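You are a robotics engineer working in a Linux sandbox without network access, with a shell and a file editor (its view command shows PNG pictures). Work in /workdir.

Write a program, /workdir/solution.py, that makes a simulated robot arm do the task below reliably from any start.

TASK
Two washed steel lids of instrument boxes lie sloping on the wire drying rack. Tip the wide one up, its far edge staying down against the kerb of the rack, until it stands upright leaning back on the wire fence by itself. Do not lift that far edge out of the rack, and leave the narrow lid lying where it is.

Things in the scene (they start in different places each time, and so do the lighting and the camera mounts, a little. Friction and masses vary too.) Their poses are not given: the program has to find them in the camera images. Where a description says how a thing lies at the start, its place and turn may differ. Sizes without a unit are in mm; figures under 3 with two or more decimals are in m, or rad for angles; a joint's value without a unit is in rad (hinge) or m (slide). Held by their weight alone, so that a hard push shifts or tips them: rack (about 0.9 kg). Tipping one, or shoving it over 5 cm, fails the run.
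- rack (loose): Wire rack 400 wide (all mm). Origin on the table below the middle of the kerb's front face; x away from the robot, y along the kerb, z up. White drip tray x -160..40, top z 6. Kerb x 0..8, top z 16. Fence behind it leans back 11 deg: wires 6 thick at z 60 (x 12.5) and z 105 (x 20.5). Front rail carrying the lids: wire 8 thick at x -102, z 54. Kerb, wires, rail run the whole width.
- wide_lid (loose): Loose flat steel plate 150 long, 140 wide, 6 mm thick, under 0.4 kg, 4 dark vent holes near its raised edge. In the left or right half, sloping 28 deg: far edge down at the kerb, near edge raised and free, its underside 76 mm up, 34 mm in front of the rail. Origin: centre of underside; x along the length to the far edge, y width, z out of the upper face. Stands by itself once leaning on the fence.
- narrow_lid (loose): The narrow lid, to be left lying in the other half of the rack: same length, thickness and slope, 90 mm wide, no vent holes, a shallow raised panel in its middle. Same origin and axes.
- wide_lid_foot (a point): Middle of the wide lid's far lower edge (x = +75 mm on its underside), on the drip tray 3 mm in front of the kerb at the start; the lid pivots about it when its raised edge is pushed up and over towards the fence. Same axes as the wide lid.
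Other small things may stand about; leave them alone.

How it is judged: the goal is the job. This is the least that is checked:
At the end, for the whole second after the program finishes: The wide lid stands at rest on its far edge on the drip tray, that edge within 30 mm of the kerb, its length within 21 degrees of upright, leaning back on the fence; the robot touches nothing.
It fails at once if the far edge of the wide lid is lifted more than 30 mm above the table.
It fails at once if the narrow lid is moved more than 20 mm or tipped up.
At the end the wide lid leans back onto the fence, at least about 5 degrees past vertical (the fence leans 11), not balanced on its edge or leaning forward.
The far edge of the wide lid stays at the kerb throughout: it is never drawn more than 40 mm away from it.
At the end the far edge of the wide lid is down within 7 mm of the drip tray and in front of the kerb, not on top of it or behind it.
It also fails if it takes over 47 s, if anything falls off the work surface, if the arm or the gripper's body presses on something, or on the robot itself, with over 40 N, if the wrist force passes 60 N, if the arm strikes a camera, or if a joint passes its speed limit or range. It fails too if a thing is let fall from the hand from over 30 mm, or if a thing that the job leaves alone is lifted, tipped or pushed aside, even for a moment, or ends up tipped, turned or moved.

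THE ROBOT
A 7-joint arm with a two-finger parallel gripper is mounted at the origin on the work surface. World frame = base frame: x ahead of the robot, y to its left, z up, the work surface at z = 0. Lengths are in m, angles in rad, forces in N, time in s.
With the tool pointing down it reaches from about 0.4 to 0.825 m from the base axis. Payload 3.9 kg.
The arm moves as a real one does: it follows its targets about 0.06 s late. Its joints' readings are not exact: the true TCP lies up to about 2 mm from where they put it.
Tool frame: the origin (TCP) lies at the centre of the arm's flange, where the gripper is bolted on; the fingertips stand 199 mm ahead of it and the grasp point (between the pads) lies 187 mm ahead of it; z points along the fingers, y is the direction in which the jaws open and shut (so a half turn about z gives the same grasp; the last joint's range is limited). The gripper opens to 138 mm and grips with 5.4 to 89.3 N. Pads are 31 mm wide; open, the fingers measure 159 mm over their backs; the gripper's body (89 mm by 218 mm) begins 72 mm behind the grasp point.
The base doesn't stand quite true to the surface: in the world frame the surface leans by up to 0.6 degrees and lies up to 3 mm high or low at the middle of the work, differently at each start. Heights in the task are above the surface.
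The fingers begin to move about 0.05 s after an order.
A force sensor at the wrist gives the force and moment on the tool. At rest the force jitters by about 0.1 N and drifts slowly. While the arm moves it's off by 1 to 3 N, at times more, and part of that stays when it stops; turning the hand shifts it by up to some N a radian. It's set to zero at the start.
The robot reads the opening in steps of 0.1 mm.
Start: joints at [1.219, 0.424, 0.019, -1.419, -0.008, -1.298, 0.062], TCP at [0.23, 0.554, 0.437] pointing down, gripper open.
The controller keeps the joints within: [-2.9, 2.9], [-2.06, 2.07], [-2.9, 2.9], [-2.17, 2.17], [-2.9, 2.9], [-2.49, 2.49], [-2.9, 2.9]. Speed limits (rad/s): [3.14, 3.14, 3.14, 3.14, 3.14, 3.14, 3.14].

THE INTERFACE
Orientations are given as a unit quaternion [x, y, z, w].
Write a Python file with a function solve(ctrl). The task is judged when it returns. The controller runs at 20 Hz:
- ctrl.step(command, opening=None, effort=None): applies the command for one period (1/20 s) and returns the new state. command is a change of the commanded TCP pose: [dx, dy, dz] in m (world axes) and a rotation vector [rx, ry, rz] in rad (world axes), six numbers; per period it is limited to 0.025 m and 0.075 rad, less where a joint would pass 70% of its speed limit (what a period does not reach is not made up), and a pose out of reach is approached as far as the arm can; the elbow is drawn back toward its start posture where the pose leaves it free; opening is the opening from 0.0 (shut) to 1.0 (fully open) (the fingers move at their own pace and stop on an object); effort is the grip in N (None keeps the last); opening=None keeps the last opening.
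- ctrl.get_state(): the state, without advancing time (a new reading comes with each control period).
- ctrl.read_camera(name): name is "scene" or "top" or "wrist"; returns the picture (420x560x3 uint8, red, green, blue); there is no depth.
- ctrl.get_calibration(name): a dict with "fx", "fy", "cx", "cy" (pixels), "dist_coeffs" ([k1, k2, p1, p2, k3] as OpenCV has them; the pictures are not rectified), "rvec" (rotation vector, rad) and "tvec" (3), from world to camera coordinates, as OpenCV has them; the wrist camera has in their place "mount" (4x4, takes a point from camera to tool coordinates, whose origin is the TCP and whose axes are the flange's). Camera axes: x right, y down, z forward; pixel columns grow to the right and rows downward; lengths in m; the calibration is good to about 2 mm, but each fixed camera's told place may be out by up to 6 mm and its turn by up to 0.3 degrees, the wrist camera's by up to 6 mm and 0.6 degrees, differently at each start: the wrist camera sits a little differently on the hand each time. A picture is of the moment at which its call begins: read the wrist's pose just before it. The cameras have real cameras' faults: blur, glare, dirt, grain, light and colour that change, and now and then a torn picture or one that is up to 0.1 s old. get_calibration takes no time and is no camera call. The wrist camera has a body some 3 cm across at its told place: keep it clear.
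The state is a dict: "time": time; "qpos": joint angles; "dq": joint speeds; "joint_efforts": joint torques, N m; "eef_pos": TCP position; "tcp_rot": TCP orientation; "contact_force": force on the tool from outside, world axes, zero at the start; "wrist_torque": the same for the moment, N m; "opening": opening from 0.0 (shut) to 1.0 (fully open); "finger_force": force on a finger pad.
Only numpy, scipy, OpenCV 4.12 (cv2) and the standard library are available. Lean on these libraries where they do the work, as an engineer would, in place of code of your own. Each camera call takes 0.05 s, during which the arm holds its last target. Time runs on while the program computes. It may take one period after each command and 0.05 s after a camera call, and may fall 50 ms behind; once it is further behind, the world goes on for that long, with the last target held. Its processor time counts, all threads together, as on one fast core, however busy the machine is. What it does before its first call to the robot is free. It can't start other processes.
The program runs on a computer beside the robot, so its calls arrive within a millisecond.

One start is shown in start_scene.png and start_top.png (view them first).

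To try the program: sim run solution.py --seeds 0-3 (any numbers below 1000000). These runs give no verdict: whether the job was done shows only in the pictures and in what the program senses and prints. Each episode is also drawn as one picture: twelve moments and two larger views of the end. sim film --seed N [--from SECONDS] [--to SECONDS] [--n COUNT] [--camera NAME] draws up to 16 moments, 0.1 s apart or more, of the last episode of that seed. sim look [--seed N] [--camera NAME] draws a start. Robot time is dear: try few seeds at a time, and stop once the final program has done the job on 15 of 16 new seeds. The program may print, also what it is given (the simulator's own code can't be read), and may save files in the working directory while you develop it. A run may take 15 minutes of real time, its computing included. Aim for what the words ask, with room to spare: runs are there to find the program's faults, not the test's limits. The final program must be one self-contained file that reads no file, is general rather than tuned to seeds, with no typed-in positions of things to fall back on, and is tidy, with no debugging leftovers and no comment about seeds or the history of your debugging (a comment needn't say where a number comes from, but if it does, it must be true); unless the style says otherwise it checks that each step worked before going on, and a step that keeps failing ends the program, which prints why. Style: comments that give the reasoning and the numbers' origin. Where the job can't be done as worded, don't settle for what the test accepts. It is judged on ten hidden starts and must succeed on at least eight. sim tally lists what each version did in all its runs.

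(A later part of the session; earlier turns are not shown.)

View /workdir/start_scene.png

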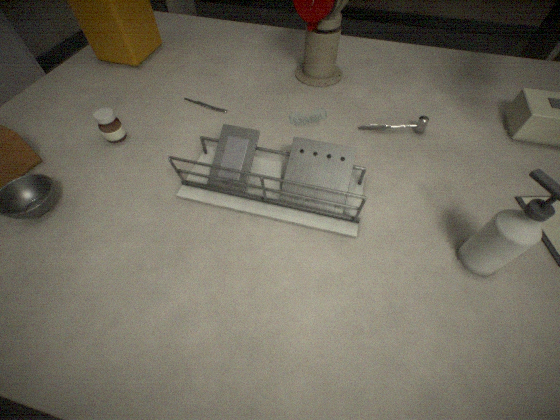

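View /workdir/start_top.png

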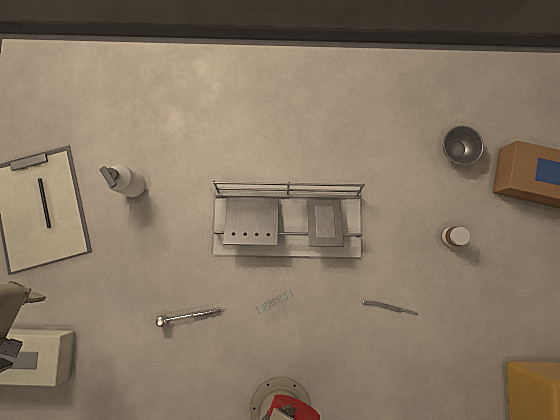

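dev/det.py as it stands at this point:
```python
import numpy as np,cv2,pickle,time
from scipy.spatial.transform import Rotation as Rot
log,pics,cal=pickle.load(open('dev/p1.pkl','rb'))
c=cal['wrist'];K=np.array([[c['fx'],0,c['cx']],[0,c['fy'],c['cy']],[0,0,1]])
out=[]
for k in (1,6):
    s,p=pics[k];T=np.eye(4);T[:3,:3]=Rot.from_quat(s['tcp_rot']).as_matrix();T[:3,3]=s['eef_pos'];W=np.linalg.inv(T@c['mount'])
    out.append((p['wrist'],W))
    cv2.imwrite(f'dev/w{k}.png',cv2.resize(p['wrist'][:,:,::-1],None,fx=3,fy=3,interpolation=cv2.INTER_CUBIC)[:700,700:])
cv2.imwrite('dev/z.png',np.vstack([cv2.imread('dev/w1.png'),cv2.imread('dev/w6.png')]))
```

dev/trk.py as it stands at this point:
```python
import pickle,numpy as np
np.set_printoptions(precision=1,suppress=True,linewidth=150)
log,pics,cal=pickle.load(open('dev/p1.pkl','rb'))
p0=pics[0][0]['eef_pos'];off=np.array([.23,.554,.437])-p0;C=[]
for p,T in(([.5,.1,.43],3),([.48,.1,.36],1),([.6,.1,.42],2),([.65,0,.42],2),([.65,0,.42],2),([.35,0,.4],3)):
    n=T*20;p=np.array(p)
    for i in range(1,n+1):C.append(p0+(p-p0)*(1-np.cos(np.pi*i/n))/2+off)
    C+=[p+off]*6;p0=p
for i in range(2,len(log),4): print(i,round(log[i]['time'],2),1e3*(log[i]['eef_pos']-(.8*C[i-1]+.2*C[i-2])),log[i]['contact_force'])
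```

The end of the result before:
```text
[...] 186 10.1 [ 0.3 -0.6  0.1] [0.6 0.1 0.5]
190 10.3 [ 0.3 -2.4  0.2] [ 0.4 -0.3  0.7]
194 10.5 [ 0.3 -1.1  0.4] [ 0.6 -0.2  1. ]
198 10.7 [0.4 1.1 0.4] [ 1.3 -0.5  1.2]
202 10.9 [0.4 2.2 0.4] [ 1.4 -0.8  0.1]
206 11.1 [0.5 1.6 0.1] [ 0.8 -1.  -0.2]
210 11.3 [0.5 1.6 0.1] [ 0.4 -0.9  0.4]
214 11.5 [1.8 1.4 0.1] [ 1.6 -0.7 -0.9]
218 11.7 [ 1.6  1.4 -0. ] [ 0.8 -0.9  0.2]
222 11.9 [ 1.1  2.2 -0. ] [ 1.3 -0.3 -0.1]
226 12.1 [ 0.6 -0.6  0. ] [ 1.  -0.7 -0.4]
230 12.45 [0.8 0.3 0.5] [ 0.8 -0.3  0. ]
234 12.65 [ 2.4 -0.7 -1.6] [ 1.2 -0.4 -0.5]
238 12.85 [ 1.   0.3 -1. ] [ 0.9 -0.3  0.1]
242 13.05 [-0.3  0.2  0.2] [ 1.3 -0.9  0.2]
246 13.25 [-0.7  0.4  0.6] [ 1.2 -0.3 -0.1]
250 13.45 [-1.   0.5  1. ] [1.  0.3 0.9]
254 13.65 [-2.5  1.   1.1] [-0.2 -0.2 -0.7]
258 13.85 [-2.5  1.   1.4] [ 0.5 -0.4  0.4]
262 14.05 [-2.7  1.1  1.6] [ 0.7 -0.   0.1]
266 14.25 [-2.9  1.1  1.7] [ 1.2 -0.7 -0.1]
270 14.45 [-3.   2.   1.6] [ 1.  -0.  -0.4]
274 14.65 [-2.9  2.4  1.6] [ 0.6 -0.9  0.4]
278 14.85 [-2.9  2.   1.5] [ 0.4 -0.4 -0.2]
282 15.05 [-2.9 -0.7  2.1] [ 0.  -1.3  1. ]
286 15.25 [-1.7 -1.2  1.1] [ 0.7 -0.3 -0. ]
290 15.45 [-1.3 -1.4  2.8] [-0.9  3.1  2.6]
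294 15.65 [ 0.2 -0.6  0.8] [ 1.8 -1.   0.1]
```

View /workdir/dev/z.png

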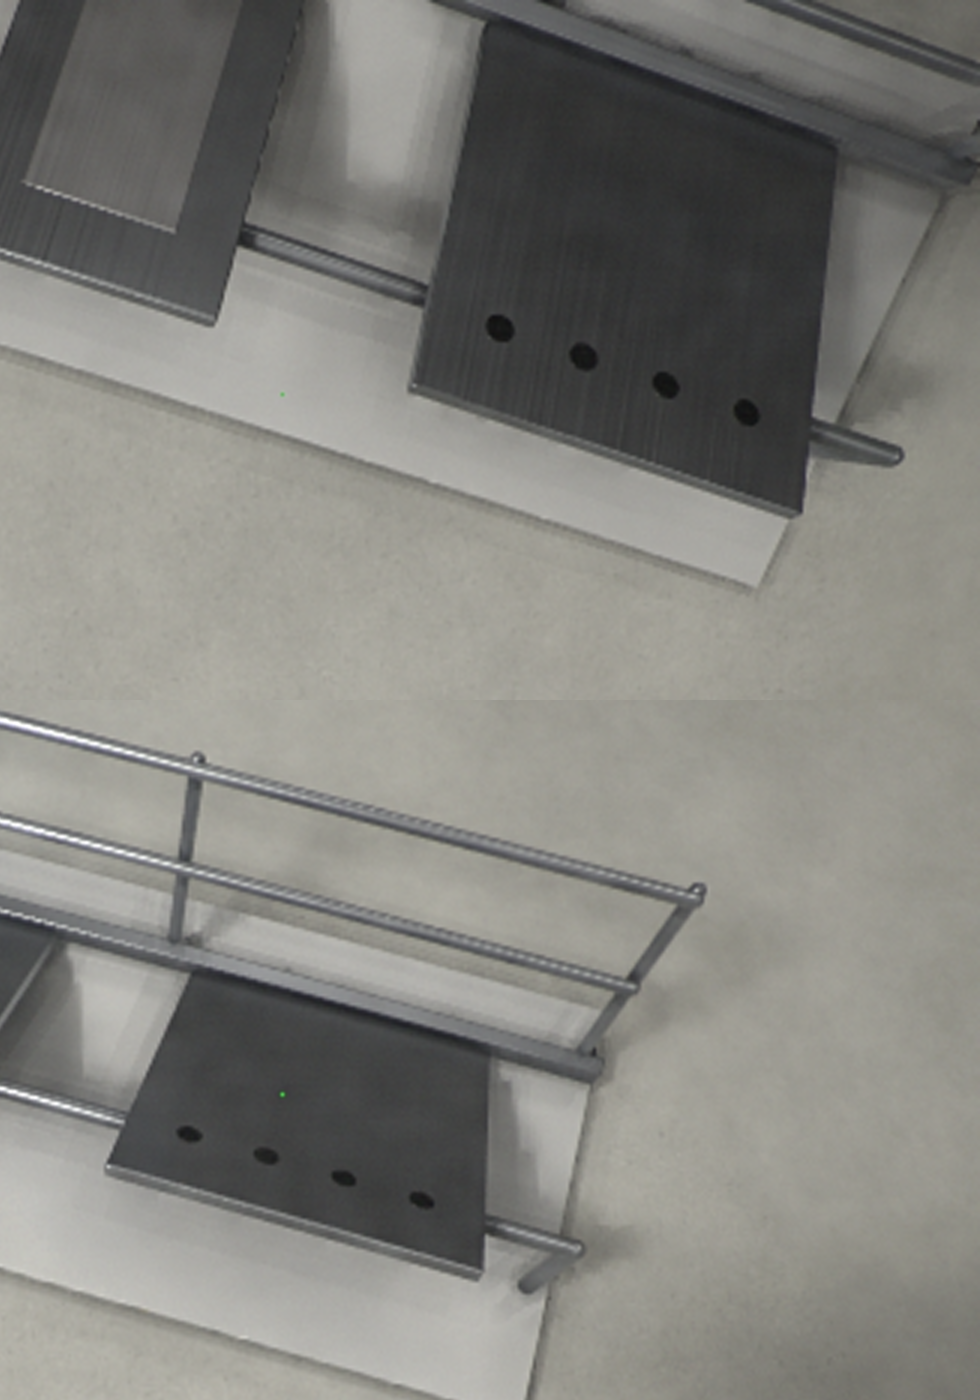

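```bash
cd /workdir; cat >> dev/det.py <<'E'
np.set_printoptions(precision=4,suppress=True)
def px(a,dy=0): return (np.array(a,float)+[700+.5,-dy+.5])/3-.5
for k,cor,hol,dy in((0,[(413,381),(803,509),(836,148),(486,24)],[(500,328),(583,356),(665,385),(746,412)],0),(1,[(107,1163),(483,1270),(491,1050),(193,976)],[(189,1134),(265,1156),(343,1178),(421,1200)],700)):
    obj=np.array([[-.075,.07,.006],[-.075,-.07,.006],[.075,-.07,.006],[.075,.07,.006]])
    ok,r,t=cv2.solvePnP(obj,px(cor,dy),K,c['dist_coeffs'],flags=cv2.SOLVEPNP_IPPE)
    R=cv2.Rodrigues(r)[0];o=-R.T@t.ravel()
    n=cv2.undistortPoints(px(hol,dy)[:,None],K,c['dist_coeffs'])[:,0];d=np.c_[n,np.ones(4)]@R
    print(o+d*((.006-o[2])/d[:,2:]))
    T=np.eye(4);T[:3,:3]=R;T[:3,3]=t.ravel();print(np.linalg.inv(out[k][1])@T)
E
python3 dev/det.py
```

```text
[[-0.0457  0.0445  0.006 ]
 [-0.0457  0.0145  0.006 ]
 [-0.0463 -0.0156  0.006 ]
 [-0.0462 -0.0458  0.006 ]]
[[ 0.8331  0.2937  0.4687  0.6156]
 [-0.2584  0.9559 -0.1398 -0.064 ]
 [-0.4891 -0.0046  0.8722  0.0382]
 [ 0.      0.      0.      1.    ]]
[[-0.0442  0.0455  0.006 ]
 [-0.0451  0.0153  0.006 ]
 [-0.0457 -0.0152  0.006 ]
 [-0.0463 -0.0454  0.006 ]]
[[ 0.835   0.2906  0.4672  0.6173]
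 [-0.257   0.9568 -0.1359 -0.0627]
 [-0.4865 -0.0065  0.8737  0.0374]
 [ 0.      0.      0.      1.    ]]
```

```bash
cd /workdir; cat > solution.py <<'E'
"""Tip the wide lid of a drying rack upright against the rack's fence.

The lid (140 mm) is wider than the jaws open, and near the robot the arm cannot lay the
tool flat enough to get under it.  So the lid is not grasped: the shut fingers, pointing
down, push its raised edge up and over while the kerb holds its far edge.

Lengths are in m, angles in rad.  The "site" frame has the rack's axes (x away from the
robot, y along the kerb, z up) and its origin on the table, under the kerb's front face,
on the wide lid's centre line.
"""
import cv2
import numpy as np
from scipy.optimize import least_squares
from scipy.spatial.transform import Rotation as Rot

PERIOD = 0.05

# Rack and lid, from the task's description.
LID_LENGTH, LID_WIDTH, LID_THICK = 0.150, 0.140, 0.006
TRAY_Z, KERB_Z = 0.006, 0.016
REST_SLOPE = np.radians(28)
FENCE_LEAN = np.radians(11)
# Vent holes, measured in wrist pictures against the lid's corners: 120 mm from the far
# edge, 30 mm apart, about 10 mm across.
HOLE_ALONG = 0.120
HOLE_Y = np.array([-0.045, -0.015, 0.015, 0.045])
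HOLE_RADIUS = 0.005
# Gripper, from the robot's description: flange to fingertips, and half the pad's width
# plus 1 mm, because the finger stands slightly proud of its pad.
TIP_REACH = 0.199
FINGER_HALF_WIDTH = 0.0165


class Failure(Exception):
    """A step did not work; the message says which and why."""


def lid_point(slope, along, y=0.0, depth=0.0):
    """Site position of a point of the lid, `along` from its far edge and `depth` above
    its underside, when it stands at `slope` with its upper face against the kerb."""
    c, s = np.cos(slope), np.sin(slope)
    if slope <= np.pi / 2:      # The upper far corner slides down the kerb's face.
        foot = np.array([-LID_THICK * s, TRAY_Z])
    else:                       # Past upright the lid rocks on the kerb's top edge.
        foot = np.array([(KERB_Z - TRAY_Z) * c / s - LID_THICK * s, TRAY_Z - LID_THICK * c])
    return np.stack(np.broadcast_arrays(foot[0] - along * c + depth * s, y,
                                        foot[1] + along * s + depth * c), axis=-1)


HOLES = lid_point(REST_SLOPE, HOLE_ALONG, HOLE_Y, LID_THICK)
HOLES_CENTRE = HOLES.mean(axis=0)


def transform(rotation, position):
    matrix = np.eye(4)
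    matrix[:3, :3], matrix[:3, 3] = rotation.as_matrix(), position
    return matrix


class Site:
    """The site frame's pose in the world."""

    def __init__(self, origin, yaw):
        self.origin, self.yaw = np.asarray(origin, float), yaw
        self.rotation = Rot.from_euler("z", yaw)

    @classmethod
    def from_holes(cls, centre, yaw):
        return cls(centre - Rot.from_euler("z", yaw).apply(HOLES_CENTRE), yaw)

    def world(self, points):
        return self.origin + self.rotation.apply(points)

    def tool(self, tilt=0.0, turn=0.0):
        """Tool pointing down with the jaws' axis along the kerb, its fingers then swung
        towards the fence by `tilt` and the hand turned about the vertical by `turn`."""
        return Rot.from_euler("ZYX", [self.yaw + turn, -tilt, np.pi])


# ---------------------------------------------------------------------------- motion

class Arm:
    """Leads the fingertips along a path."""

    # Left alone the arm strays some mm from its targets, and steps it cannot make are
    # lost.  So a share of the remaining error is added to each step; a fifth is well
    # damped with the arm's lag of about one period.
    GAIN = 0.2

    def __init__(self, ctrl):
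        self.ctrl = ctrl
        self.goal_tip, self.goal_rot = self.tip, self.rot
        self.error = np.zeros(6)

    @property
    def state(self):
        return self.ctrl.get_state()

    @property
    def rot(self):
        return Rot.from_quat(self.state["tcp_rot"])

    @property
    def tip(self):
        return self.state["eef_pos"] + self.rot.apply([0, 0, TIP_REACH])

    @property
    def force(self):
        return np.asarray(self.state["contact_force"])

    def step(self, tip, rot, opening=None):
        old_flange = self.goal_tip - self.goal_rot.apply([0, 0, TIP_REACH])
        flange = tip - rot.apply([0, 0, TIP_REACH])
        change = np.r_[flange - old_flange, (rot * self.goal_rot.inv()).as_rotvec()]
        state = self.ctrl.step(change + self.GAIN * self.error, opening=opening)
        # The arm lags by a period, so it is compared with the goal before this one.
        self.error = np.r_[old_flange - state["eef_pos"],
                           (self.goal_rot * self.rot.inv()).as_rotvec()]
        self.goal_tip, self.goal_rot = tip, rot

    def hold(self, seconds):
        for _ in range(round(seconds / PERIOD)):
            self.step(self.goal_tip, self.goal_rot)

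    def move(self, tip, rot, speed=0.25, opening=None, force_limit=15.0):
        """Straight move through free space at a mean `speed`, easing in and out.  It is
        given up at `force_limit`, far above the 1 to 3 N by which motion fools the sensor."""
        start_tip, start_rot, start_force = self.goal_tip, self.goal_rot, self.force
        turn = (rot * start_rot.inv()).as_rotvec()
        # A mean of 0.85 rad/s peaks at 1.34, under the controller's 1.5 rad/s.
        seconds = max(np.linalg.norm(tip - start_tip) / speed, np.linalg.norm(turn) / 0.85, 0.4)
        for share in ease(seconds):
            self.step(start_tip + share * (tip - start_tip),
                      Rot.from_rotvec(share * turn) * start_rot, opening)
            if np.linalg.norm(self.force - start_force) > force_limit:
                raise Failure("the hand met something on a move that should be free")

    def settle(self, tolerance):
        """Wait until the fingertips are within `tolerance` of their goal."""
        self.hold(0.25)
        for _ in range(30):
            if np.linalg.norm(self.tip - self.goal_tip) < tolerance:
                return
            self.hold(PERIOD)
        raise Failure(f"the arm cannot reach {np.round(self.goal_tip, 3)}")


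def ease(seconds):
    """Share of a move done after each period, with a gentle start and stop."""
    count = int(np.ceil(seconds / PERIOD))
    return (1 - np.cos(np.pi * np.arange(1, count + 1) / count)) / 2


# ---------------------------------------------------------------------------- vision

class View:
    """A grey picture and the pose of the camera that took it."""

    def __init__(self, ctrl, name, frames):
        cal = ctrl.get_calibration(name)
        self.matrix = np.array([[cal["fx"], 0, cal["cx"]], [0, cal["fy"], cal["cy"]], [0, 0, 1]])
        self.distortion = np.asarray(cal["dist_coeffs"], float)
        if "mount" in cal:
            state = ctrl.get_state()
            self.pose = transform(Rot.from_quat(state["tcp_rot"]), state["eef_pos"]) @ cal["mount"]
        else:
            self.pose = np.linalg.inv(transform(Rot.from_rotvec(cal["rvec"]), cal["tvec"]))
        # The median of a few frames drops a torn one and lowers the grain.  In the
        # logarithm, contrasts do not depend on how bright the light is; the 8 grey levels
        # added keep the grain in dark places from counting as contrast.
        greys = [cv2.cvtColor(ctrl.read_camera(name), cv2.COLOR_RGB2GRAY) for _ in range(frames)]
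        self.picture = np.log(np.median(greys, axis=0) + 8).astype(np.float32)

    def project(self, points, mount_error=np.eye(4)):
        """Pixels of world points (OpenCV's lens model; cv2.projectPoints would also
        work out Jacobians, which is too slow for whole grids of points)."""
        pose = self.pose @ mount_error
        local = (points - pose[:3, 3]) @ pose[:3, :3]
        x, y = local[..., 0] / local[..., 2], local[..., 1] / local[..., 2]
        k1, k2, p1, p2, k3 = self.distortion
        r2 = x * x + y * y
        radial = 1 + r2 * (k1 + r2 * (k2 + r2 * k3))
        u = x * radial + 2 * p1 * x * y + p2 * (r2 + 2 * x * x)
        v = y * radial + 2 * p2 * x * y + p1 * (r2 + 2 * y * y)
        return np.stack([u, v], axis=-1) * self.matrix.diagonal()[:2] + self.matrix[:2, 2]

    def sample(self, grid):
        """The picture's values at a 2-D grid of world points."""
        return cv2.remap(self.picture, self.project(grid).astype(np.float32), None,
                         cv2.INTER_LINEAR, borderMode=cv2.BORDER_REPLICATE)


def shifted(image, offset):
    """The image's values at `offset` (rows, columns) from each pixel."""
    matrix = np.array([[1, 0, -offset[1]], [0, 1, -offset[0]]], float)
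    return cv2.warpAffine(image, matrix, image.shape[::-1], borderMode=cv2.BORDER_REPLICATE)


def find_holes(view, centre, half_size, cell, yaws):
    """Search a level patch at the holes' height for the row of four, which only the wide
    lid has.  Returns the row's contrast, the site it implies and the holes' positions."""
    xs, ys = (np.arange(-half, half, cell) for half in half_size)
    grid = np.stack(np.broadcast_arrays(centre[0] + xs[:, None], centre[1] + ys, HOLES_CENTRE[2]), -1)
    plan = cv2.GaussianBlur(view.sample(grid), (0, 0), 0.4 * HOLE_RADIUS / cell)
    # A hole is darker than everything on a ring about it; wires and edges are not.
    ring = [shifted(plan, 2.2 * HOLE_RADIUS / cell * np.array([np.cos(a), np.sin(a)]))
            for a in np.arange(12) * np.pi / 6]
    spots = np.min(ring, axis=0) - plan

    best = (-np.inf,)
    for yaw in yaws:
        offsets = np.outer(HOLE_Y, [-np.sin(yaw), np.cos(yaw)]) / cell
        row = np.array([shifted(spots, offset) for offset in offsets])
        # Capping each hole at twice the faintest keeps one dark speck from making a row.
        score = np.minimum(row, 2 * row.min(axis=0)).mean(axis=0)
        peak = np.unravel_index(score.argmax(), score.shape)
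        if score[peak] > best[0]:
            best = (float(score[peak]), yaw, peak, offsets)
    contrast, yaw, peak, offsets = best

    # Each hole's own centre: the centroid of what is darker than half its depth.
    reach = int(round(1.8 * HOLE_RADIUS / cell))
    holes = []
    for place in peak + offsets:
        patch = cv2.getRectSubPix(plan, (2 * reach + 1,) * 2, (float(place[1]), float(place[0])))
        weight = np.maximum((np.percentile(patch, 70) + patch.min()) / 2 - patch, 0) + 1e-9
        place = place + np.array(center_of_mass(weight)) - reach
        holes.append(grid[0, 0] + cell * np.r_[place, 0])
    return contrast, Site.from_holes(grid[peak], yaw), np.array(holes)
E
sed -i 's/^from scipy.optimize/from scipy.ndimage import center_of_mass\nfrom scipy.optimize/' solution.py
cat > dev/ttop.py <<'E'
import sys;sys.path.insert(0,'.')
from solution import *
import pickle,time
log,pics,cal=pickle.load(open('dev/p1.pkl','rb'))
class C:
    def get_calibration(s,n):return cal[n]
    def read_camera(s,n):return s.im
c=C();out=[]
for i in range(1,41):
    c.im=cv2.imread(f'dev/tops/{i}.png')[:,:,::-1].copy();v=View(c,'top',1);t=time.process_time()
    k,s,h=find_holes(v,(.6,0),(.27,.45),.002,np.radians(np.arange(-40,41,2.5)));t=time.process_time()-t
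    # runner-up
    u=v.project(h).mean(0).astype(int);pic=v.picture.copy();v.picture[u[1]-12:u[1]+12,u[0]-22:u[0]+22]=np.median(pic[u[1]-12:u[1]+12,u[0]-22:u[0]+22])
    k2=find_holes(v,(.6,0),(.27,.45),.002,np.radians(np.arange(-40,41,2.5)))[0]
    e=s.world(lid_point(REST_SLOPE,.15));print(i,round(k,3),round(k2,3),e.round(3),np.hypot(*e[:2]).round(3),round(np.degrees(s.yaw)),round(t,2))
    for p in v.project(h):cv2.circle(c.im,tuple(p.round().astype(int)),4,(0,255,0),1)
    out.append(c.im[u[1]-70:u[1]+40,u[0]-80:u[0]+80,::-1])
cv2.imwrite('dev/m.png',np.vstack([np.hstack(out[i:i+8]) for i in range(0,40,8)]))
E
python3 dev/ttop.py
```

View /workdir/dev/m.png

```text
1 0.598 0.083 [0.482 0.062 0.076] 0.486 15 0.15
2 0.836 0.126 [ 0.404 -0.18   0.076] 0.442 -15 0.14
3 0.625 0.0 [ 0.569 -0.214  0.076] 0.608 0 0.14
4 0.51 0.111 [ 0.502 -0.132  0.076] 0.519 -15 0.14
5 0.394 0.043 [0.455 0.16  0.076] 0.482 -7 0.14
6 0.931 0.125 [0.451 0.059 0.076] 0.455 -5 0.14
7 0.995 0.127 [ 0.559 -0.01   0.076] 0.559 -12 0.14
8 0.78 0.012 [0.541 0.154 0.076] 0.562 7 0.14
9 0.625 0.129 [0.565 0.021 0.076] 0.566 10 0.14
10 0.618 0.066 [ 0.528 -0.06   0.076] 0.531 -15 0.14
11 0.547 0.071 [0.486 0.01  0.076] 0.486 -15 0.14
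12 0.895 0.09 [ 0.481 -0.032  0.076] 0.482 -12 0.19
13 0.44 0.019 [0.567 0.052 0.076] 0.569 -7 0.21
14 0.986 0.146 [ 0.471 -0.077  0.076] 0.477 10 0.17
15 0.787 0.201 [0.53  0.227 0.076] 0.577 -18 0.15
16 0.504 0.01 [ 0.563 -0.085  0.076] 0.569 -5 0.15
17 0.635 0.101 [ 0.583 -0.059  0.076] 0.586 -5 0.14
18 0.613 0.111 [0.604 0.152 0.076] 0.622 -15 0.18
19 0.75 0.2 [0.472 0.288 0.076] 0.552 -15 0.14
20 1.138 0.009 [0.499 0.018 0.076] 0.499 0 0.15
21 0.909 0.137 [0.553 0.084 0.076] 0.56 -12 0.18
22 0.983 0.083 [ 0.497 -0.091  0.076] 0.505 5 0.14
23 1.06 0.172 [0.576 0.024 0.076] 0.576 -15 0.14
24 0.888 0.005 [ 0.507 -0.137  0.076] 0.525 -2 0.14
25 1.12 0.009 [ 0.479 -0.211  0.076] 0.523 -2 0.14
26 0.644 0.021 [ 0.469 -0.003  0.076] 0.469 5 0.14
27 1.283 0.053 [ 0.441 -0.134  0.076] 0.461 -7 0.15
28 1.405 0.176 [ 0.428 -0.023  0.076] 0.429 -18 0.14
29 0.762 0.03 [ 0.427 -0.158  0.076] 0.455 -7 0.14
30 0.743 0.08 [0.435 0.023 0.076] 0.435 5 0.14
31 0.713 0.008 [ 0.531 -0.137  0.076] 0.548 -2 0.15
32 0.419 0.039 [0.455 0.079 0.076] 0.462 -5 0.14
33 0.861 0.108 [0.475 0.001 0.076] 0.475 -10 0.14
34 0.623 0.008 [0.509 0.035 0.076] 0.51 2 0.14
35 0.614 0.128 [ 0.548 -0.066  0.076] 0.552 15 0.14
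36 1.525 0.059 [ 0.409 -0.101  0.076] 0.421 -5 0.15
37 0.413 0.017 [ 0.497 -0.15   0.076] 0.519 7 0.18
38 1.132 0.024 [ 0.507 -0.053  0.076] 0.51 2 0.17
39 0.226 0.004 [0.471 0.088 0.076] 0.479 -7 0.14
40 0.523 0.112 [0.572 0.096 0.076] 0.58 -15 0.14
```

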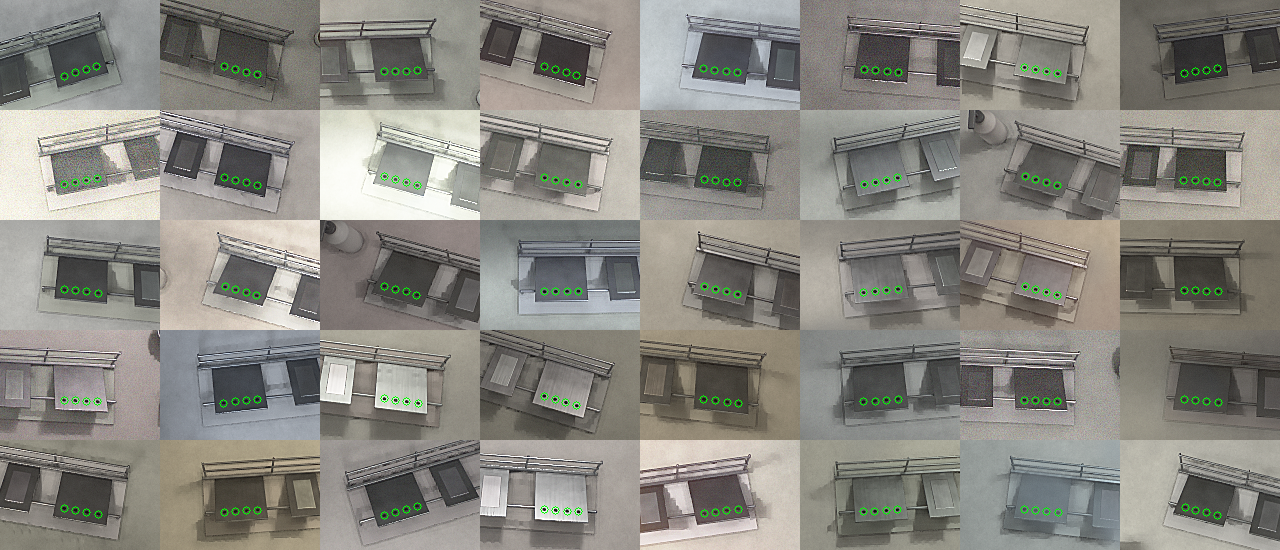

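```bash
cd /workdir; cp solution.py dev/head.py; cat > dev/tail.py <<'E'


def locate_roughly(ctrl):
    contrast, site, _ = find_holes(View(ctrl, "top", 5), (0.6, 0.0), (0.26, 0.45), 0.002,
                                   np.radians(np.arange(-40, 41, 2.5)))
    print('top',contrast,site.origin,site.yaw)
    if contrast < 0.1:
        raise Failure("no holes")
    return site

LOOK_Z=0.18
def locate_closely(ctrl, arm, rough):
    centre = rough.world(HOLES_CENTRE)
    sightings = []
    for turn in (np.pi / 2, -np.pi / 2, 0.0):
        if not sightings:
            arm.move(np.r_[centre[:2], 0.25], rough.tool(turn=turn))
        arm.move(np.r_[centre[:2], LOOK_Z], rough.tool(turn=turn))
        arm.settle(0.003)
        view = View(ctrl, "wrist", 3)
        contrast, s, holes = find_holes(view, centre, (0.06, 0.1), 0.001, rough.yaw + np.radians(np.arange(-8, 9, 2)))
        print('wrist',contrast,Site.from_holes(holes.mean(0),s.yaw).origin,s.yaw)
        sightings.append((view, view.project(holes)))

    def residuals(p):
        holes = Site(p[:3], p[3]).world(HOLES)
        mount_error = transform(Rot.from_rotvec(p[7:]), p[4:7])
        pixels = [(view.project(holes, mount_error) - seen).ravel() for view, seen in sightings]
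        return np.r_[np.concatenate(pixels) / 0.7, p[2] / 0.002, p[4:7] / 0.003, p[7:] / 0.005]
    fit = least_squares(residuals, np.r_[rough.origin, rough.yaw, np.zeros(6)], x_scale=0.01)
    print('fit',fit.x,np.abs(fit.fun[:-7]).max()*.7)
    return Site(fit.x[:3], fit.x[3])

def pusher(site, x, z, tilt):
    rot = site.tool(tilt)
    return site.world([x, 0, z]) - rot.apply([FINGER_HALF_WIDTH, 0, 0]), rot

END_TILT=np.radians(15); PUSH_Z=0.098
def stroke():
    knots=[]
    for deg in np.arange(28,57,4):
        tilt=END_TILT*(deg-28)/42
        overlap=np.interp(deg,[28,52],[.042,.022])
        x,_,z=lid_point(np.radians(deg),LID_LENGTH)
        knots.append([x+overlap*np.sin(tilt),z-overlap*np.cos(tilt),tilt])
    knots.insert(0,np.array(knots[0])-[.008,.016,0])
    knots+=[[-.05,.106,END_TILT],[-.006,PUSH_Z,END_TILT]]
    return np.array(knots)

def solve(ctrl):
    np.set_printoptions(precision=4,suppress=True)
    c=ctrl.get_calibration('scene');print('scenecam',-Rot.from_rotvec(c['rvec']).inv().apply(c['tvec']))
    rough = locate_roughly(ctrl)
    arm = Arm(ctrl)
    site = locate_closely(ctrl, arm, rough)
    ctrl.mark('site',(site.origin,site.yaw))
    k=stroke()
    arm.move(*pusher(site,k[0,0]-.005,.13,0),speed=.12,opening=0)
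    arm.move(*pusher(site,*k[0]),speed=.08)
    arm.settle(.002)
    ctrl.mark('stroke')
    d=np.r_[0,np.cumsum(np.hypot(*np.diff(k[:,:2],axis=0).T))]
    for u in ease(d[-1]/.035):
        arm.step(*pusher(site,*[np.interp(u*d[-1],d,c) for c in k.T]))
    arm.hold(.3)
    ctrl.mark('creep')
    for x in np.arange(k[-1,0],.016,.0004):
        arm.step(*pusher(site,x,PUSH_Z,END_TILT))
    ctrl.mark('back')
    arm.move(*pusher(site,-.04,PUSH_Z,END_TILT),speed=.06)
    arm.move(*pusher(site,-.12,.17,np.radians(20)),speed=.12,opening=1)
    arm.hold(.5)
    for n in('wrist','scene','top'):View(ctrl,n,3)
E
cat > dev/wrap.py <<'E'

_solve=solve
def solve(ctrl):
    import pickle
    class W:
        log=[];pics=[];marks=[]
        def step(s,*a,**k):
            r=ctrl.step(*a,**k);s.log.append(r);return r
        def get_state(s):return ctrl.get_state()
        def get_calibration(s,n):return ctrl.get_calibration(n)
        def read_camera(s,n):
            st=ctrl.get_state();im=ctrl.read_camera(n);s.pics.append((n,st,im));return im
        def mark(s,n,v=None):s.marks.append((n,len(s.log),v))
    w=W()
    try:_solve(w)
    finally:
        tag='%04d'%(abs(ctrl.get_calibration('top')['tvec'][0]*1e7)%10000);print('log',tag)
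        pickle.dump((w.log,w.pics,w.marks,{n:ctrl.get_calibration(n) for n in('wrist','scene','top')}),open(f'dev/logs/{tag}.pkl','wb'))
E
cat > dev/show.py <<'E'
import sys,pickle,numpy as np
from scipy.spatial.transform import Rotation as Rot
np.set_printoptions(precision=1,suppress=True,linewidth=150,floatmode='fixed')
log,pics,marks,cal=pickle.load(open(f'dev/logs/{sys.argv[1]}.pkl','rb'));m={n:(i,v) for n,i,v in marks}
o,yaw=m['site'][1];S=Rot.from_euler('z',-yaw);f0=log[m['stroke'][0]-1]['contact_force']
for i in list(range(m['stroke'][0],m['creep'][0],4))+list(range(m['creep'][0],m['back'][0]+14,2)):
    s=log[i];R=Rot.from_quat(s['tcp_rot']);print(round(s['time'],2),1e3*S.apply(s['eef_pos']+R.apply([.0165,0,.199])-o),S.apply(s['contact_force']-f0),round(s['qpos'][3],2))
E
mkdir -p dev/logs; cat dev/head.py dev/tail.py dev/wrap.py > dev/t.py; sim run dev/t.py --seeds 0; python3 dev/show.py $(basename dev/logs/*.pkl .pkl)
```

```text
seed 0: ran (25.7 s, 0.3 s of it while the program computed)
  peaks (forces smoothed over 0.04 s; joint_speed as a share of its limit): {'wrist_N': 5.07, 'joint_speed': 0.4}
  printed:
    scenecam [0.8981 0.1373 0.5426]
    top 0.6611563563346863 [ 0.693  -0.0799  0.    ] -0.30543261909900765
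    wrist 0.6391863822937012 [ 0.6862 -0.0898  0.    ] -0.30543261909900765
    wrist 0.6229206323623657 [ 0.6889 -0.0757  0.    ] -0.30543261909900765
    wrist 0.788174033164978 [ 0.6807 -0.0819  0.    ] -0.30543261909900765
    fit [ 0.6878 -0.0826  0.0015 -0.3029 -0.0005 -0.005   0.0021  0.0044 -0.0005
     -0.0002] 0.4238400491905736
    log 1584
seed 0 drawn, picture: /workdir/pics/film_3_0.png
1 run
13.03 [-143.4   -0.0   18.6] [-0.1 -0.2  0.1] -1.85
13.22 [-143.7   -0.2   18.2] [-0.0 -0.1  0.0] -1.85
13.43 [-145.1   -0.9   18.9] [-1.1 -0.0 -0.0] -1.85
13.62 [-138.2    0.8   22.4] [ 0.3 -0.0 -0.7] -1.84
13.82 [-138.7   -0.0   27.8] [-0.7 -0.4 -0.2] -1.83
14.03 [-135.7    0.5   34.0] [-0.5 -0.3 -0.2] -1.82
14.22 [-134.9   -0.6   39.0] [-0.3 -0.1 -0.2] -1.82
14.43 [-131.9   -0.4   44.8] [-2.7 -0.6 -0.2] -1.82
14.62 [-125.2   -0.1   53.0] [-3.2 -1.4  0.6] -1.81
14.82 [-119.6    0.7   61.2] [-1.1 -0.5 -0.6] -1.81
15.03 [-116.3    0.8   69.1] [-1.0 -0.3 -1.1] -1.81
15.22 [-111.8   -0.1   77.7] [-0.8  0.2 -0.7] -1.8
15.43 [-106.9   -0.6   86.3] [-0.4  0.1 -0.7] -1.8
15.62 [-99.5  -0.3  95.3] [ 0.1  0.1 -0.5] -1.79
15.82 [-92.0   0.1 103.7] [-0.6  0.0 -0.4] -1.78
16.02 [-83.0   0.1 109.1] [-1.7 -0.4  1.5] -1.78
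16.23 [-71.0   0.3 111.3] [-0.6 -0.1  1.3] -1.78
16.43 [-62.7  -0.1 105.5] [-1.4 -0.7  0.6] -1.78
16.62 [-52.2  -0.1 104.9] [-0.9  0.0  0.3] -1.77
16.82 [-42.7   0.0 104.4] [-0.6  0.7  0.9] -1.76
17.02 [-34.8  -2.0 103.1] [-0.7 -0.5  0.8] -1.74
17.23 [-28.2   0.5 101.5] [-0.7 -0.4  0.2] -1.72
17.43 [-21.5   1.0 100.6] [-0.7 -0.1  0.0] -1.7
17.62 [-16.1   0.3  99.7] [-0.5  0.2 -0.2] -1.69
17.82 [-11.7   0.2  98.9] [-0.2 -0.0  0.3] -1.68
18.02 [-8.6  0.2 98.4] [-0.3 -0.1  0.2] -1.67
18.23 [-6.6 -0.0 98.1] [-0.2 -0.4  0.1] -1.67
18.43 [-6.0 -0.1 98.0] [-0.2 -0.2  0.2] -1.66
18.62 [-6.0 -0.1 98.0] [-0.2 -0.2  0.0] -1.66
18.73 [-6.0 -0.1 98.0] [-0.2 -0.1  0.1] -1.66
18.82 [-5.8 -0.1 98.0] [-0.8  0.1  0.1] -1.66
18.93 [-4.6 -0.1 98.1] [ 0.0 -0.2  0.2] -1.66
19.02 [-3.9 -0.1 98.0] [-0.1 -0.3  0.0] -1.66
19.12 [-3.2 -0.1 97.9] [-0.4 -0.4  0.4] -1.66
19.23 [-2.4 -0.1 98.0] [-0.4 -0.1  0.4] -1.65
19.32 [-1.6 -0.1 98.0] [-0.3 -0.2  0.0] -1.65
19.43 [-0.8 -0.0 98.0] [-0.3 -0.1  0.0] -1.65
19.52 [ 0.0  0.0 98.0] [-0.2 -0.2  0.1] -1.65
19.62 [ 0.8  0.0 98.0] [-0.2  0.2  0.2] -1.65
19.73 [ 1.6  0.0 98.0] [-0.4 -0.0  0.3] -1.64
19.82 [ 2.4  0.0 98.0] [-0.3 -0.1  0.2] -1.64
19.93 [ 3.2  0.0 98.0] [-0.3 -0.1  0.3] -1.64
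20.02 [ 4.0  0.0 98.0] [-0.3 -0.0  0.3] -1.64
20.12 [ 4.8  0.1 98.0] [-0.2 -0.1  0.3] -1.63
20.23 [ 5.6  0.1 98.0] [-0.4 -0.0  0.2] -1.63
20.32 [ 6.4  0.1 98.0] [-0.2  0.0  0.1] -1.63
20.43 [ 7.2  0.1 98.0] [-0.2 -0.1  0.1] -1.63
20.52 [ 8.0  0.1 98.0] [-0.1 -0.2  0.2] -1.63
20.62 [ 8.8  0.1 98.0] [-0.1 -0.0 -0.0] -1.62
20.73 [ 9.5  0.1 98.0] [-0.3  0.0 -0.1] -1.62
20.82 [10.3  0.1 98.0] [-0.3 -0.2  0.2] -1.62
20.93 [11.1  0.1 98.0] [-0.4 -0.2 -0.1] -1.62
21.02 [11.7  0.1 97.9] [-1.2  0.1  0.8] -1.61
21.12 [11.9  0.1 97.8] [-3.7  0.2  2.8] -1.61
21.23 [12.7  0.2 97.8] [-3.6  0.4  2.8] -1.61
21.32 [14.1  0.3 97.8] [-4.1  0.6  2.4] -1.61
21.43 [15.4  0.3 97.9] [-3.7  1.2  1.8] -1.6
21.52 [15.9  0.2 97.9] [-2.8  0.9  0.4] -1.6
21.62 [16.0  0.3 97.8] [-2.3  0.0  2.8] -1.61
21.73 [10.6 -0.1 96.4] [0.7 0.2 0.2] -1.62
21.82 [-0.7 -2.1 96.7] [ 0.5 -0.0 -0.3] -1.65
21.93 [-10.4  -2.3  98.7] [-0.1  0.3  1.3] -1.68
22.02 [-20.1  -0.6  99.5] [-0.6  0.0  0.4] -1.7
22.12 [-29.0   2.1  99.2] [-0.3 -0.6  0.3] -1.72
```

View /workdir/pics/film_3_0.png

```bash
cd /workdir; f=$(sim film --seed 0 --from 13.5 --to 22 --n 16 --camera scene | sed 's/.*picture: //'); echo $f; cp $f dev/f.png
```

View /workdir/dev/f.png

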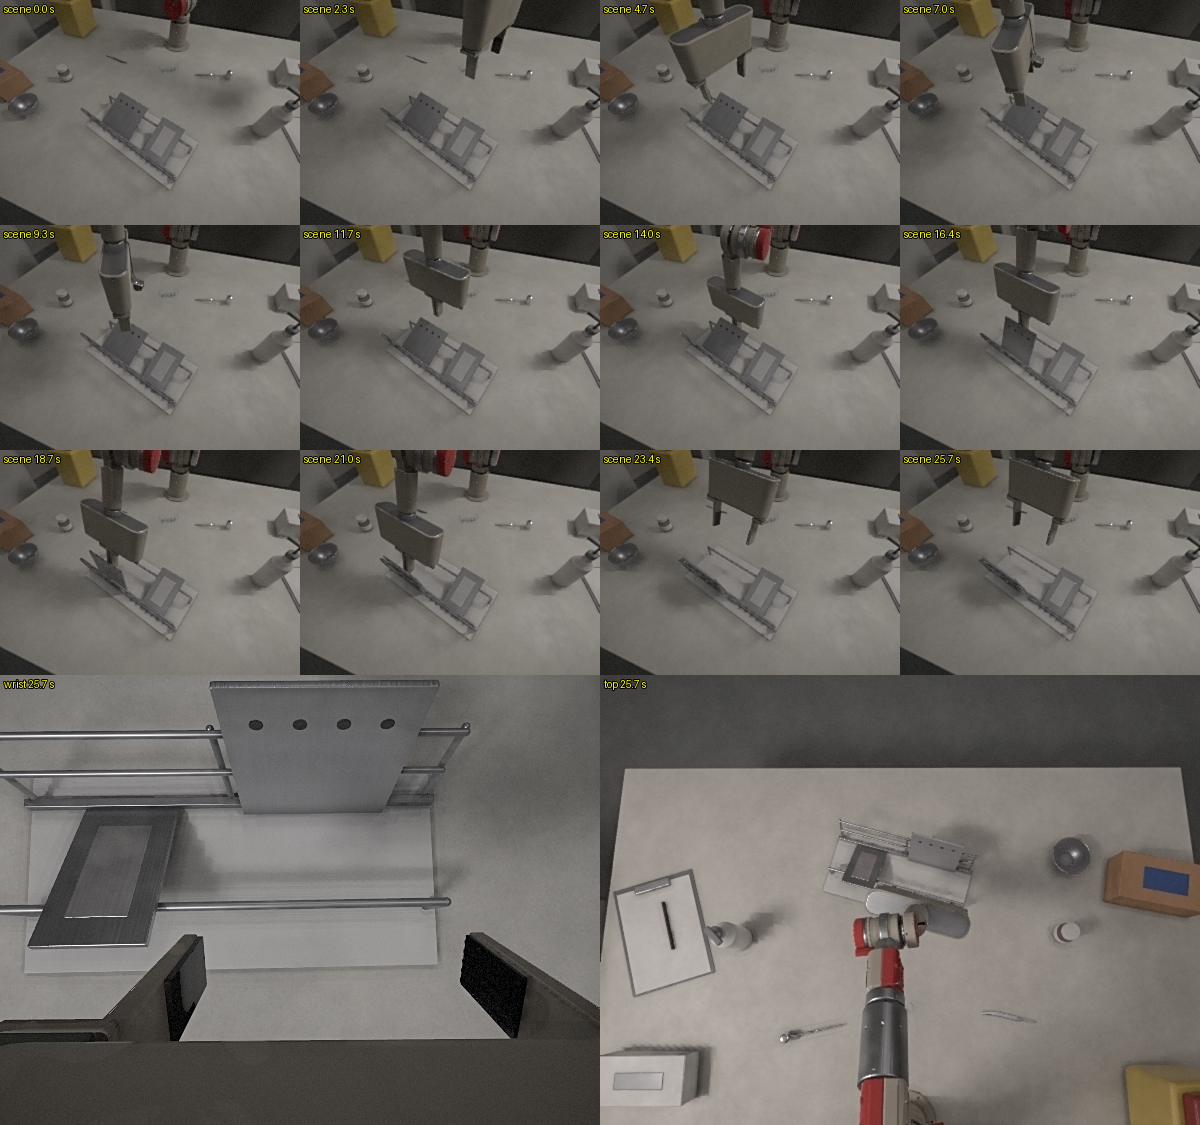

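```text
/workdir/pics/part_0_0.png
```

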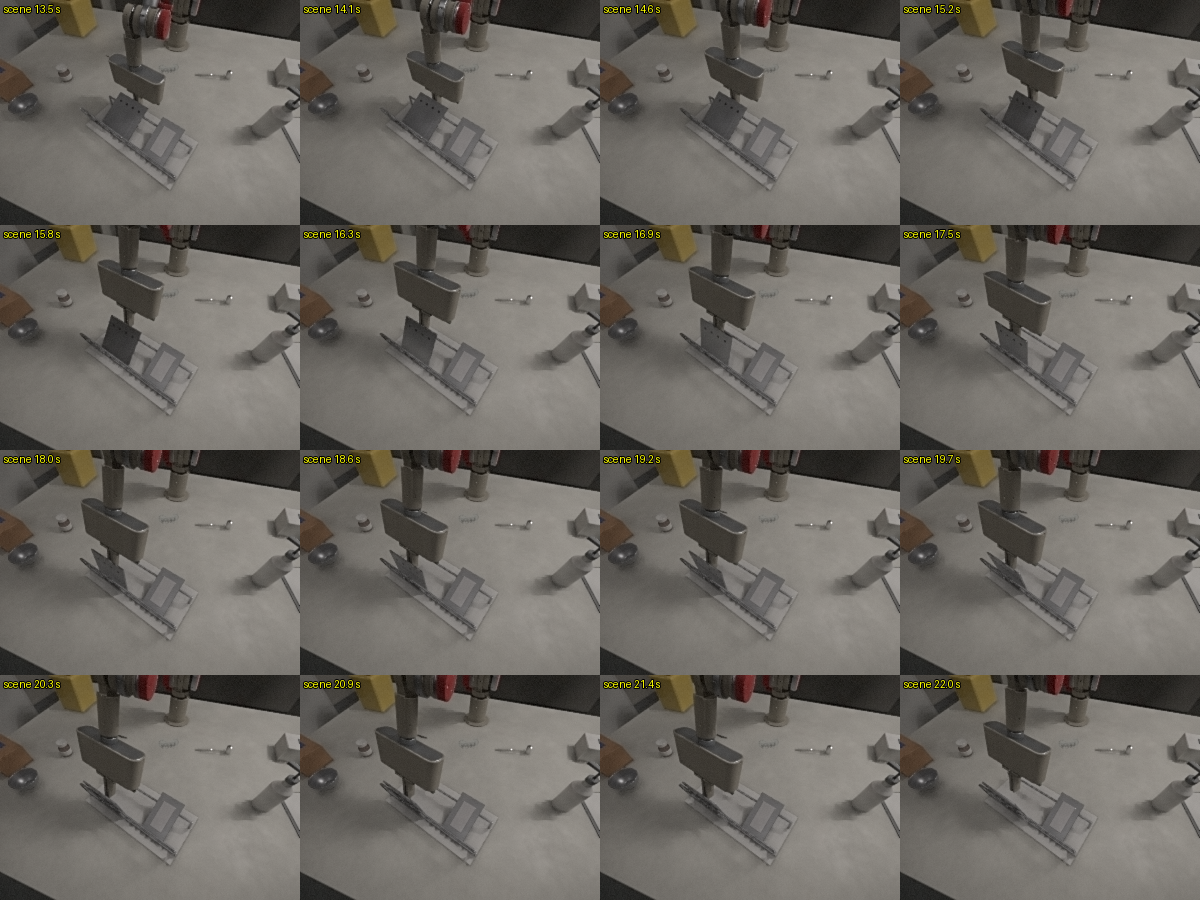

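```bash
cd /workdir; cat > dev/show2.py <<'E'
import sys,pickle,numpy as np
from scipy.spatial.transform import Rotation as Rot
np.set_printoptions(precision=1,suppress=True,linewidth=170,floatmode='fixed')
log,pics,marks,cal=pickle.load(open(f'dev/logs/{sys.argv[1]}.pkl','rb'));m={n:(i,v) for n,i,v in marks}
o,yaw=m['site'][1];S=Rot.from_euler('z',-yaw);f0=log[m['stroke'][0]-1]['contact_force']
for i in range(m['stroke'][0]-8,m['stroke'][0]+int(sys.argv[2])):
    s=log[i];R=Rot.from_quat(s['tcp_rot']);print('%.2f'%s['time'],1e3*S.apply(s['eef_pos']+R.apply([.0165,0,.199])-o),S.apply(s['contact_force']-f0),100*s['dq'])
E
python3 dev/show2.py 1584 66
```

```text
12.62 [-143.4   -0.0   21.6] [-0.3 -0.0 -0.5] [ 0.7  6.6 -1.4 -2.0  1.3  8.8 -1.0]
12.68 [-143.3   -0.0   19.9] [-0.2 -0.2 -0.7] [ 0.8  4.7 -1.1 -1.5  1.1  5.9 -1.0]
12.72 [-143.3   -0.0   18.9] [-0.2 -0.1 -0.4] [ 0.6  2.3 -1.3 -0.5  1.0  2.8 -1.0]
12.78 [-143.2   -0.0   18.5] [-0.3  0.0 -0.4] [ 0.9  0.5 -1.1  0.1  1.1  0.6 -1.0]
12.82 [-143.1    0.0   18.6] [-0.0  0.1 -0.1] [ 1.2 -0.4 -1.4  0.1  1.0  0.0 -0.9]
12.88 [-143.2   -0.0   18.6] [-0.2  0.1 -0.0] [ 0.8  0.2 -1.0 -0.1  1.0  0.1 -0.8]
12.93 [-143.3   -0.0   18.6] [-0.2 -0.1 -0.2] [ 0.8  0.0 -1.0 -0.0  0.7 -0.1 -0.9]
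12.97 [-143.3   -0.0   18.6] [0.0 0.0 0.0] [ 0.8 -0.1 -1.1  0.2  1.0  0.2 -0.8]
13.03 [-143.4   -0.0   18.6] [-0.1 -0.2  0.1] [ 0.8  0.5 -1.3  0.1  0.7 -0.7 -0.5]
13.07 [-143.5   -0.1   18.4] [ 0.2  0.1 -0.1] [ 0.6  1.0 -1.0  0.0  0.9  0.1 -1.1]
13.12 [-143.7   -0.1   18.2] [-0.3 -0.1 -0.1] [ 0.6  0.4 -1.1  0.0  0.8 -0.1 -0.8]
13.18 [-143.6   -0.2   18.2] [-0.0  0.0 -0.1] [ 0.6 -0.1 -1.2  0.1  0.8 -0.1 -0.7]
13.22 [-143.7   -0.2   18.2] [-0.0 -0.1  0.0] [ 0.5 -0.1 -1.0  0.1  0.6 -1.9 -0.8]
13.28 [-144.1   -0.4   18.2] [-0.2 -0.0 -0.5] [ 0.6  0.0 -1.0 -0.2  0.8 -3.0 -0.8]
13.32 [-144.7   -0.7   18.2] [ 0.1 -0.3 -0.1] [ 0.4 -0.3 -1.0  0.1  0.4 -4.4 -0.9]
13.38 [-145.5   -1.0   18.3] [-0.5 -0.0 -0.8] [  0.4   0.4  -0.5   3.3   0.6 -10.9  -1.2]
13.43 [-145.1   -0.9   18.9] [-1.1 -0.0 -0.0] [ 0.2 -0.0 -0.8  6.3  0.4 -3.8 -0.5]
13.47 [-143.2   -0.5   19.9] [-0.6 -0.0  0.2] [ 0.2 -0.2 -0.6  7.3  0.5 -1.7 -0.8]
13.53 [-141.3    0.0   20.9] [-0.5  0.2 -0.2] [ 0.0 -0.1 -0.6  5.8  0.6  0.4 -0.9]
13.57 [-139.5    0.5   21.7] [-0.1 -0.1 -0.4] [ 0.3 -0.1 -1.0  4.9  0.5  0.8 -0.8]
13.62 [-138.2    0.8   22.4] [ 0.3 -0.0 -0.7] [ 0.2 -0.1 -0.5  4.8  0.3 -2.7 -0.5]
13.68 [-138.2    0.7   23.0] [ 0.4  0.1 -0.5] [  0.2  -1.7  -0.8   2.8   0.8 -10.8  -1.1]
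13.72 [-138.9    0.3   24.2] [-0.7 -0.2 -0.7] [ -0.1  -3.8  -1.0   3.1   0.5 -11.7  -1.0]
13.78 [-139.1    0.1   25.9] [-0.4 -0.3 -0.0] [ 0.1 -4.7 -1.1  3.9  0.3 -9.6 -1.0]
13.82 [-138.7   -0.0   27.8] [-0.7 -0.4 -0.2] [-0.0 -4.6 -0.9  4.2  0.2 -7.0 -0.8]
13.88 [-137.9    0.1   29.6] [-0.6 -0.1 -0.1] [-0.1 -3.8 -0.5  4.8  0.4 -5.7 -1.0]
13.93 [-137.0    0.3   31.3] [-0.3 -0.4  0.1] [ 0.2 -3.1 -0.3  4.9  0.3 -6.0 -1.0]
13.97 [-136.3    0.4   32.7] [-0.8 -0.2  0.6] [ 0.3 -2.2 -0.5  5.1  0.5 -6.6 -1.0]
14.03 [-135.7    0.5   34.0] [-0.5 -0.3 -0.2] [ 0.2 -1.9 -0.4  5.1  0.2 -6.8 -1.1]
14.07 [-135.1    0.6   35.2] [-0.1  0.3  0.1] [-0.1 -2.1 -0.6  4.2  0.2 -4.3 -0.5]
14.12 [-134.6    0.5   36.4] [-0.4  0.5 -0.7] [ 0.0 -3.1 -1.2  1.1 -0.0 -3.8 -0.3]
14.18 [-134.9   -0.0   37.5] [-0.6  0.1 -0.3] [ 0.7 -4.4 -2.7  0.5  0.1 -5.2 -0.1]
14.22 [-134.9   -0.6   39.0] [-0.3 -0.1 -0.2] [ 1.4 -5.1 -2.8  0.7 -0.1 -2.5  0.1]
14.28 [-134.5   -0.7   40.5] [-0.6 -0.3 -0.8] [ 2.4 -4.6 -2.2 -0.3  0.4 -0.4 -0.2]
14.32 [-134.1   -0.5   41.7] [-1.7 -0.3 -1.3] [ 2.6 -4.4 -2.7  0.0  0.1  3.7  3.0]
14.38 [-133.0   -0.4   43.2] [-1.8 -0.9 -0.3] [ 3.0 -5.3 -2.9 -0.7 -2.6  3.9  9.4]
14.43 [-131.9   -0.4   44.8] [-2.7 -0.6 -0.2] [ 2.6 -5.2 -2.4 -0.1 -3.2  3.6  4.3]
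14.47 [-130.6   -0.4   46.7] [-3.6 -0.7  0.5] [ 2.4 -5.6 -2.3  1.8 -3.2  1.5  2.5]
14.53 [-129.1   -0.4   48.8] [-3.9 -0.7  0.9] [ 2.0 -5.8 -2.3  2.1 -3.4  3.5  6.4]
14.57 [-127.1   -0.2   50.9] [-3.5 -1.3  0.7] [ 1.7 -5.5 -2.1  2.5 -3.4  4.3 -3.9]
14.62 [-125.2   -0.1   53.0] [-3.2 -1.4  0.6] [ 1.9 -5.6 -2.1  2.5 -2.8  2.5 -2.6]
14.68 [-123.7   -0.0   55.1] [-3.0 -1.0  0.4] [ 1.9 -5.7 -2.0  1.7 -2.2  2.3 -1.6]
14.72 [-122.3    0.2   57.1] [-2.3 -1.5  0.2] [ 2.1 -5.5 -2.1  1.7 -1.9  2.2 -0.7]
14.78 [-121.0    0.4   59.1] [-1.3 -0.9  0.1] [ 2.5 -5.6 -2.4  2.2 -1.8  1.7 -0.1]
14.82 [-119.6    0.7   61.2] [-1.1 -0.5 -0.6] [ 2.6 -5.5 -2.2  1.9 -1.4  1.0 -0.3]
14.88 [-118.7    0.9   63.1] [-0.5 -0.6 -1.1] [ 2.8 -5.6 -2.5  1.1 -1.3 -0.3 -0.2]
14.93 [-118.0    1.0   65.1] [-0.7 -0.5 -1.2] [ 2.7 -5.8 -2.5  0.9 -1.8  0.1  3.1]
14.97 [-117.2    1.0   67.0] [-1.2  0.1 -1.0] [ 2.5 -5.9 -3.2  1.0 -1.8  0.1  2.7]
15.03 [-116.3    0.8   69.1] [-1.0 -0.3 -1.1] [ 2.5 -6.1 -3.1  1.5 -2.3 -0.0  2.8]
15.07 [-115.3    0.6   71.2] [-1.1  0.1 -0.5] [ 2.3 -5.8 -3.1  2.1 -2.4 -0.2  2.6]
15.12 [-114.2    0.3   73.4] [-1.2  0.1 -0.7] [ 2.0 -5.5 -3.2  2.1 -2.4  0.1  2.3]
15.18 [-113.0    0.1   75.5] [-1.0  0.2 -0.7] [ 2.3 -5.7 -2.9  2.3 -2.6  0.1  2.3]
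15.22 [-111.8   -0.1   77.7] [-0.8  0.2 -0.7] [ 2.2 -5.7 -3.1  2.2 -2.6  0.1  2.2]
15.28 [-110.7   -0.2   79.9] [-0.7  0.0 -1.0] [ 2.3 -5.7 -2.8  2.5 -3.0 -0.0  1.9]
15.32 [-109.4   -0.4   82.0] [-1.2 -0.1 -1.1] [ 2.3 -5.4 -2.7  2.7 -2.9 -0.1  1.9]
15.38 [-108.2   -0.5   84.2] [-0.4 -0.3 -0.6] [ 2.2 -4.9 -2.7  2.8 -2.7 -0.0  1.8]
15.43 [-106.9   -0.6   86.3] [-0.4  0.1 -0.7] [ 2.2 -5.0 -2.6  2.9 -2.8 -0.2  2.0]
15.47 [-105.5   -0.6   88.5] [-1.0 -0.2 -0.8] [ 2.1 -4.9 -2.5  2.7 -2.9  3.1  1.7]
15.53 [-103.6   -0.5   90.7] [-0.9 -0.4 -0.9] [ 2.1 -4.8 -2.3  3.4 -2.9  4.6  1.9]
15.57 [-101.5   -0.4   93.1] [-0.6 -0.8 -0.5] [ 2.0 -4.8 -2.5  3.2 -3.0  4.0  1.7]
15.62 [-99.5  -0.3  95.3] [ 0.1  0.1 -0.5] [ 2.1 -4.6 -2.5  3.2 -3.0  3.8  2.1]
15.68 [-97.6  -0.2  97.5] [ 0.0 -0.1 -0.8] [ 2.1 -4.5 -2.6  3.1 -3.1  3.2  2.0]
15.72 [-95.9  -0.0  99.6] [-0.1  0.1 -0.5] [ 2.1 -4.4 -2.4  3.1 -2.9  2.9  1.9]
15.78 [-94.1   0.0 101.8] [-0.7  0.1 -0.6] [ 2.3 -3.9 -2.7  3.1 -3.3  4.3  2.0]
15.82 [-92.0   0.1 103.7] [-0.6  0.0 -0.4] [ 2.0 -2.4 -2.6  3.2 -3.9  6.7  2.0]
15.88 [-89.8   0.1 105.3] [-0.5 -0.1 -0.5] [ 1.9 -1.9 -2.9  2.7 -3.6  6.5  2.3]
15.93 [-87.7   0.1 106.7] [-0.7  0.2 -0.9] [ 2.0 -1.5 -2.6  2.7 -3.6  6.9  1.9]
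15.97 [-85.5   0.1 108.2] [-1.5  0.2  0.4] [ 2.1 -0.6 -3.1  2.3 -3.9  9.8  2.1]
16.02 [-83.0   0.1 109.1] [-1.7 -0.4  1.5] [ 1.6  0.5 -2.9  0.7 -3.6 14.5  2.2]
16.07 [-80.3   0.2 109.9] [-1.6 -0.2  1.2] [ 1.6 -0.4 -2.7  0.6 -4.0 15.6  2.1]
16.12 [-77.2   0.2 110.9] [-1.5 -0.1  0.9] [ 1.6 -0.0 -3.0  0.9 -4.1 16.8  2.2]
16.18 [-74.0   0.3 111.8] [-1.6 -0.3  1.8] [ 1.5  3.4 -3.0  2.0 -4.2 16.7  2.3]
16.23 [-71.0   0.3 111.3] [-0.6 -0.1  1.3] [ 1.2  6.9 -2.7  0.8 -3.6 16.2  2.2]
16.27 [-68.9   0.2 109.8] [-1.0 -0.3  0.8] [ 1.4  8.0 -2.6 -0.3 -3.3 14.3  2.6]
```

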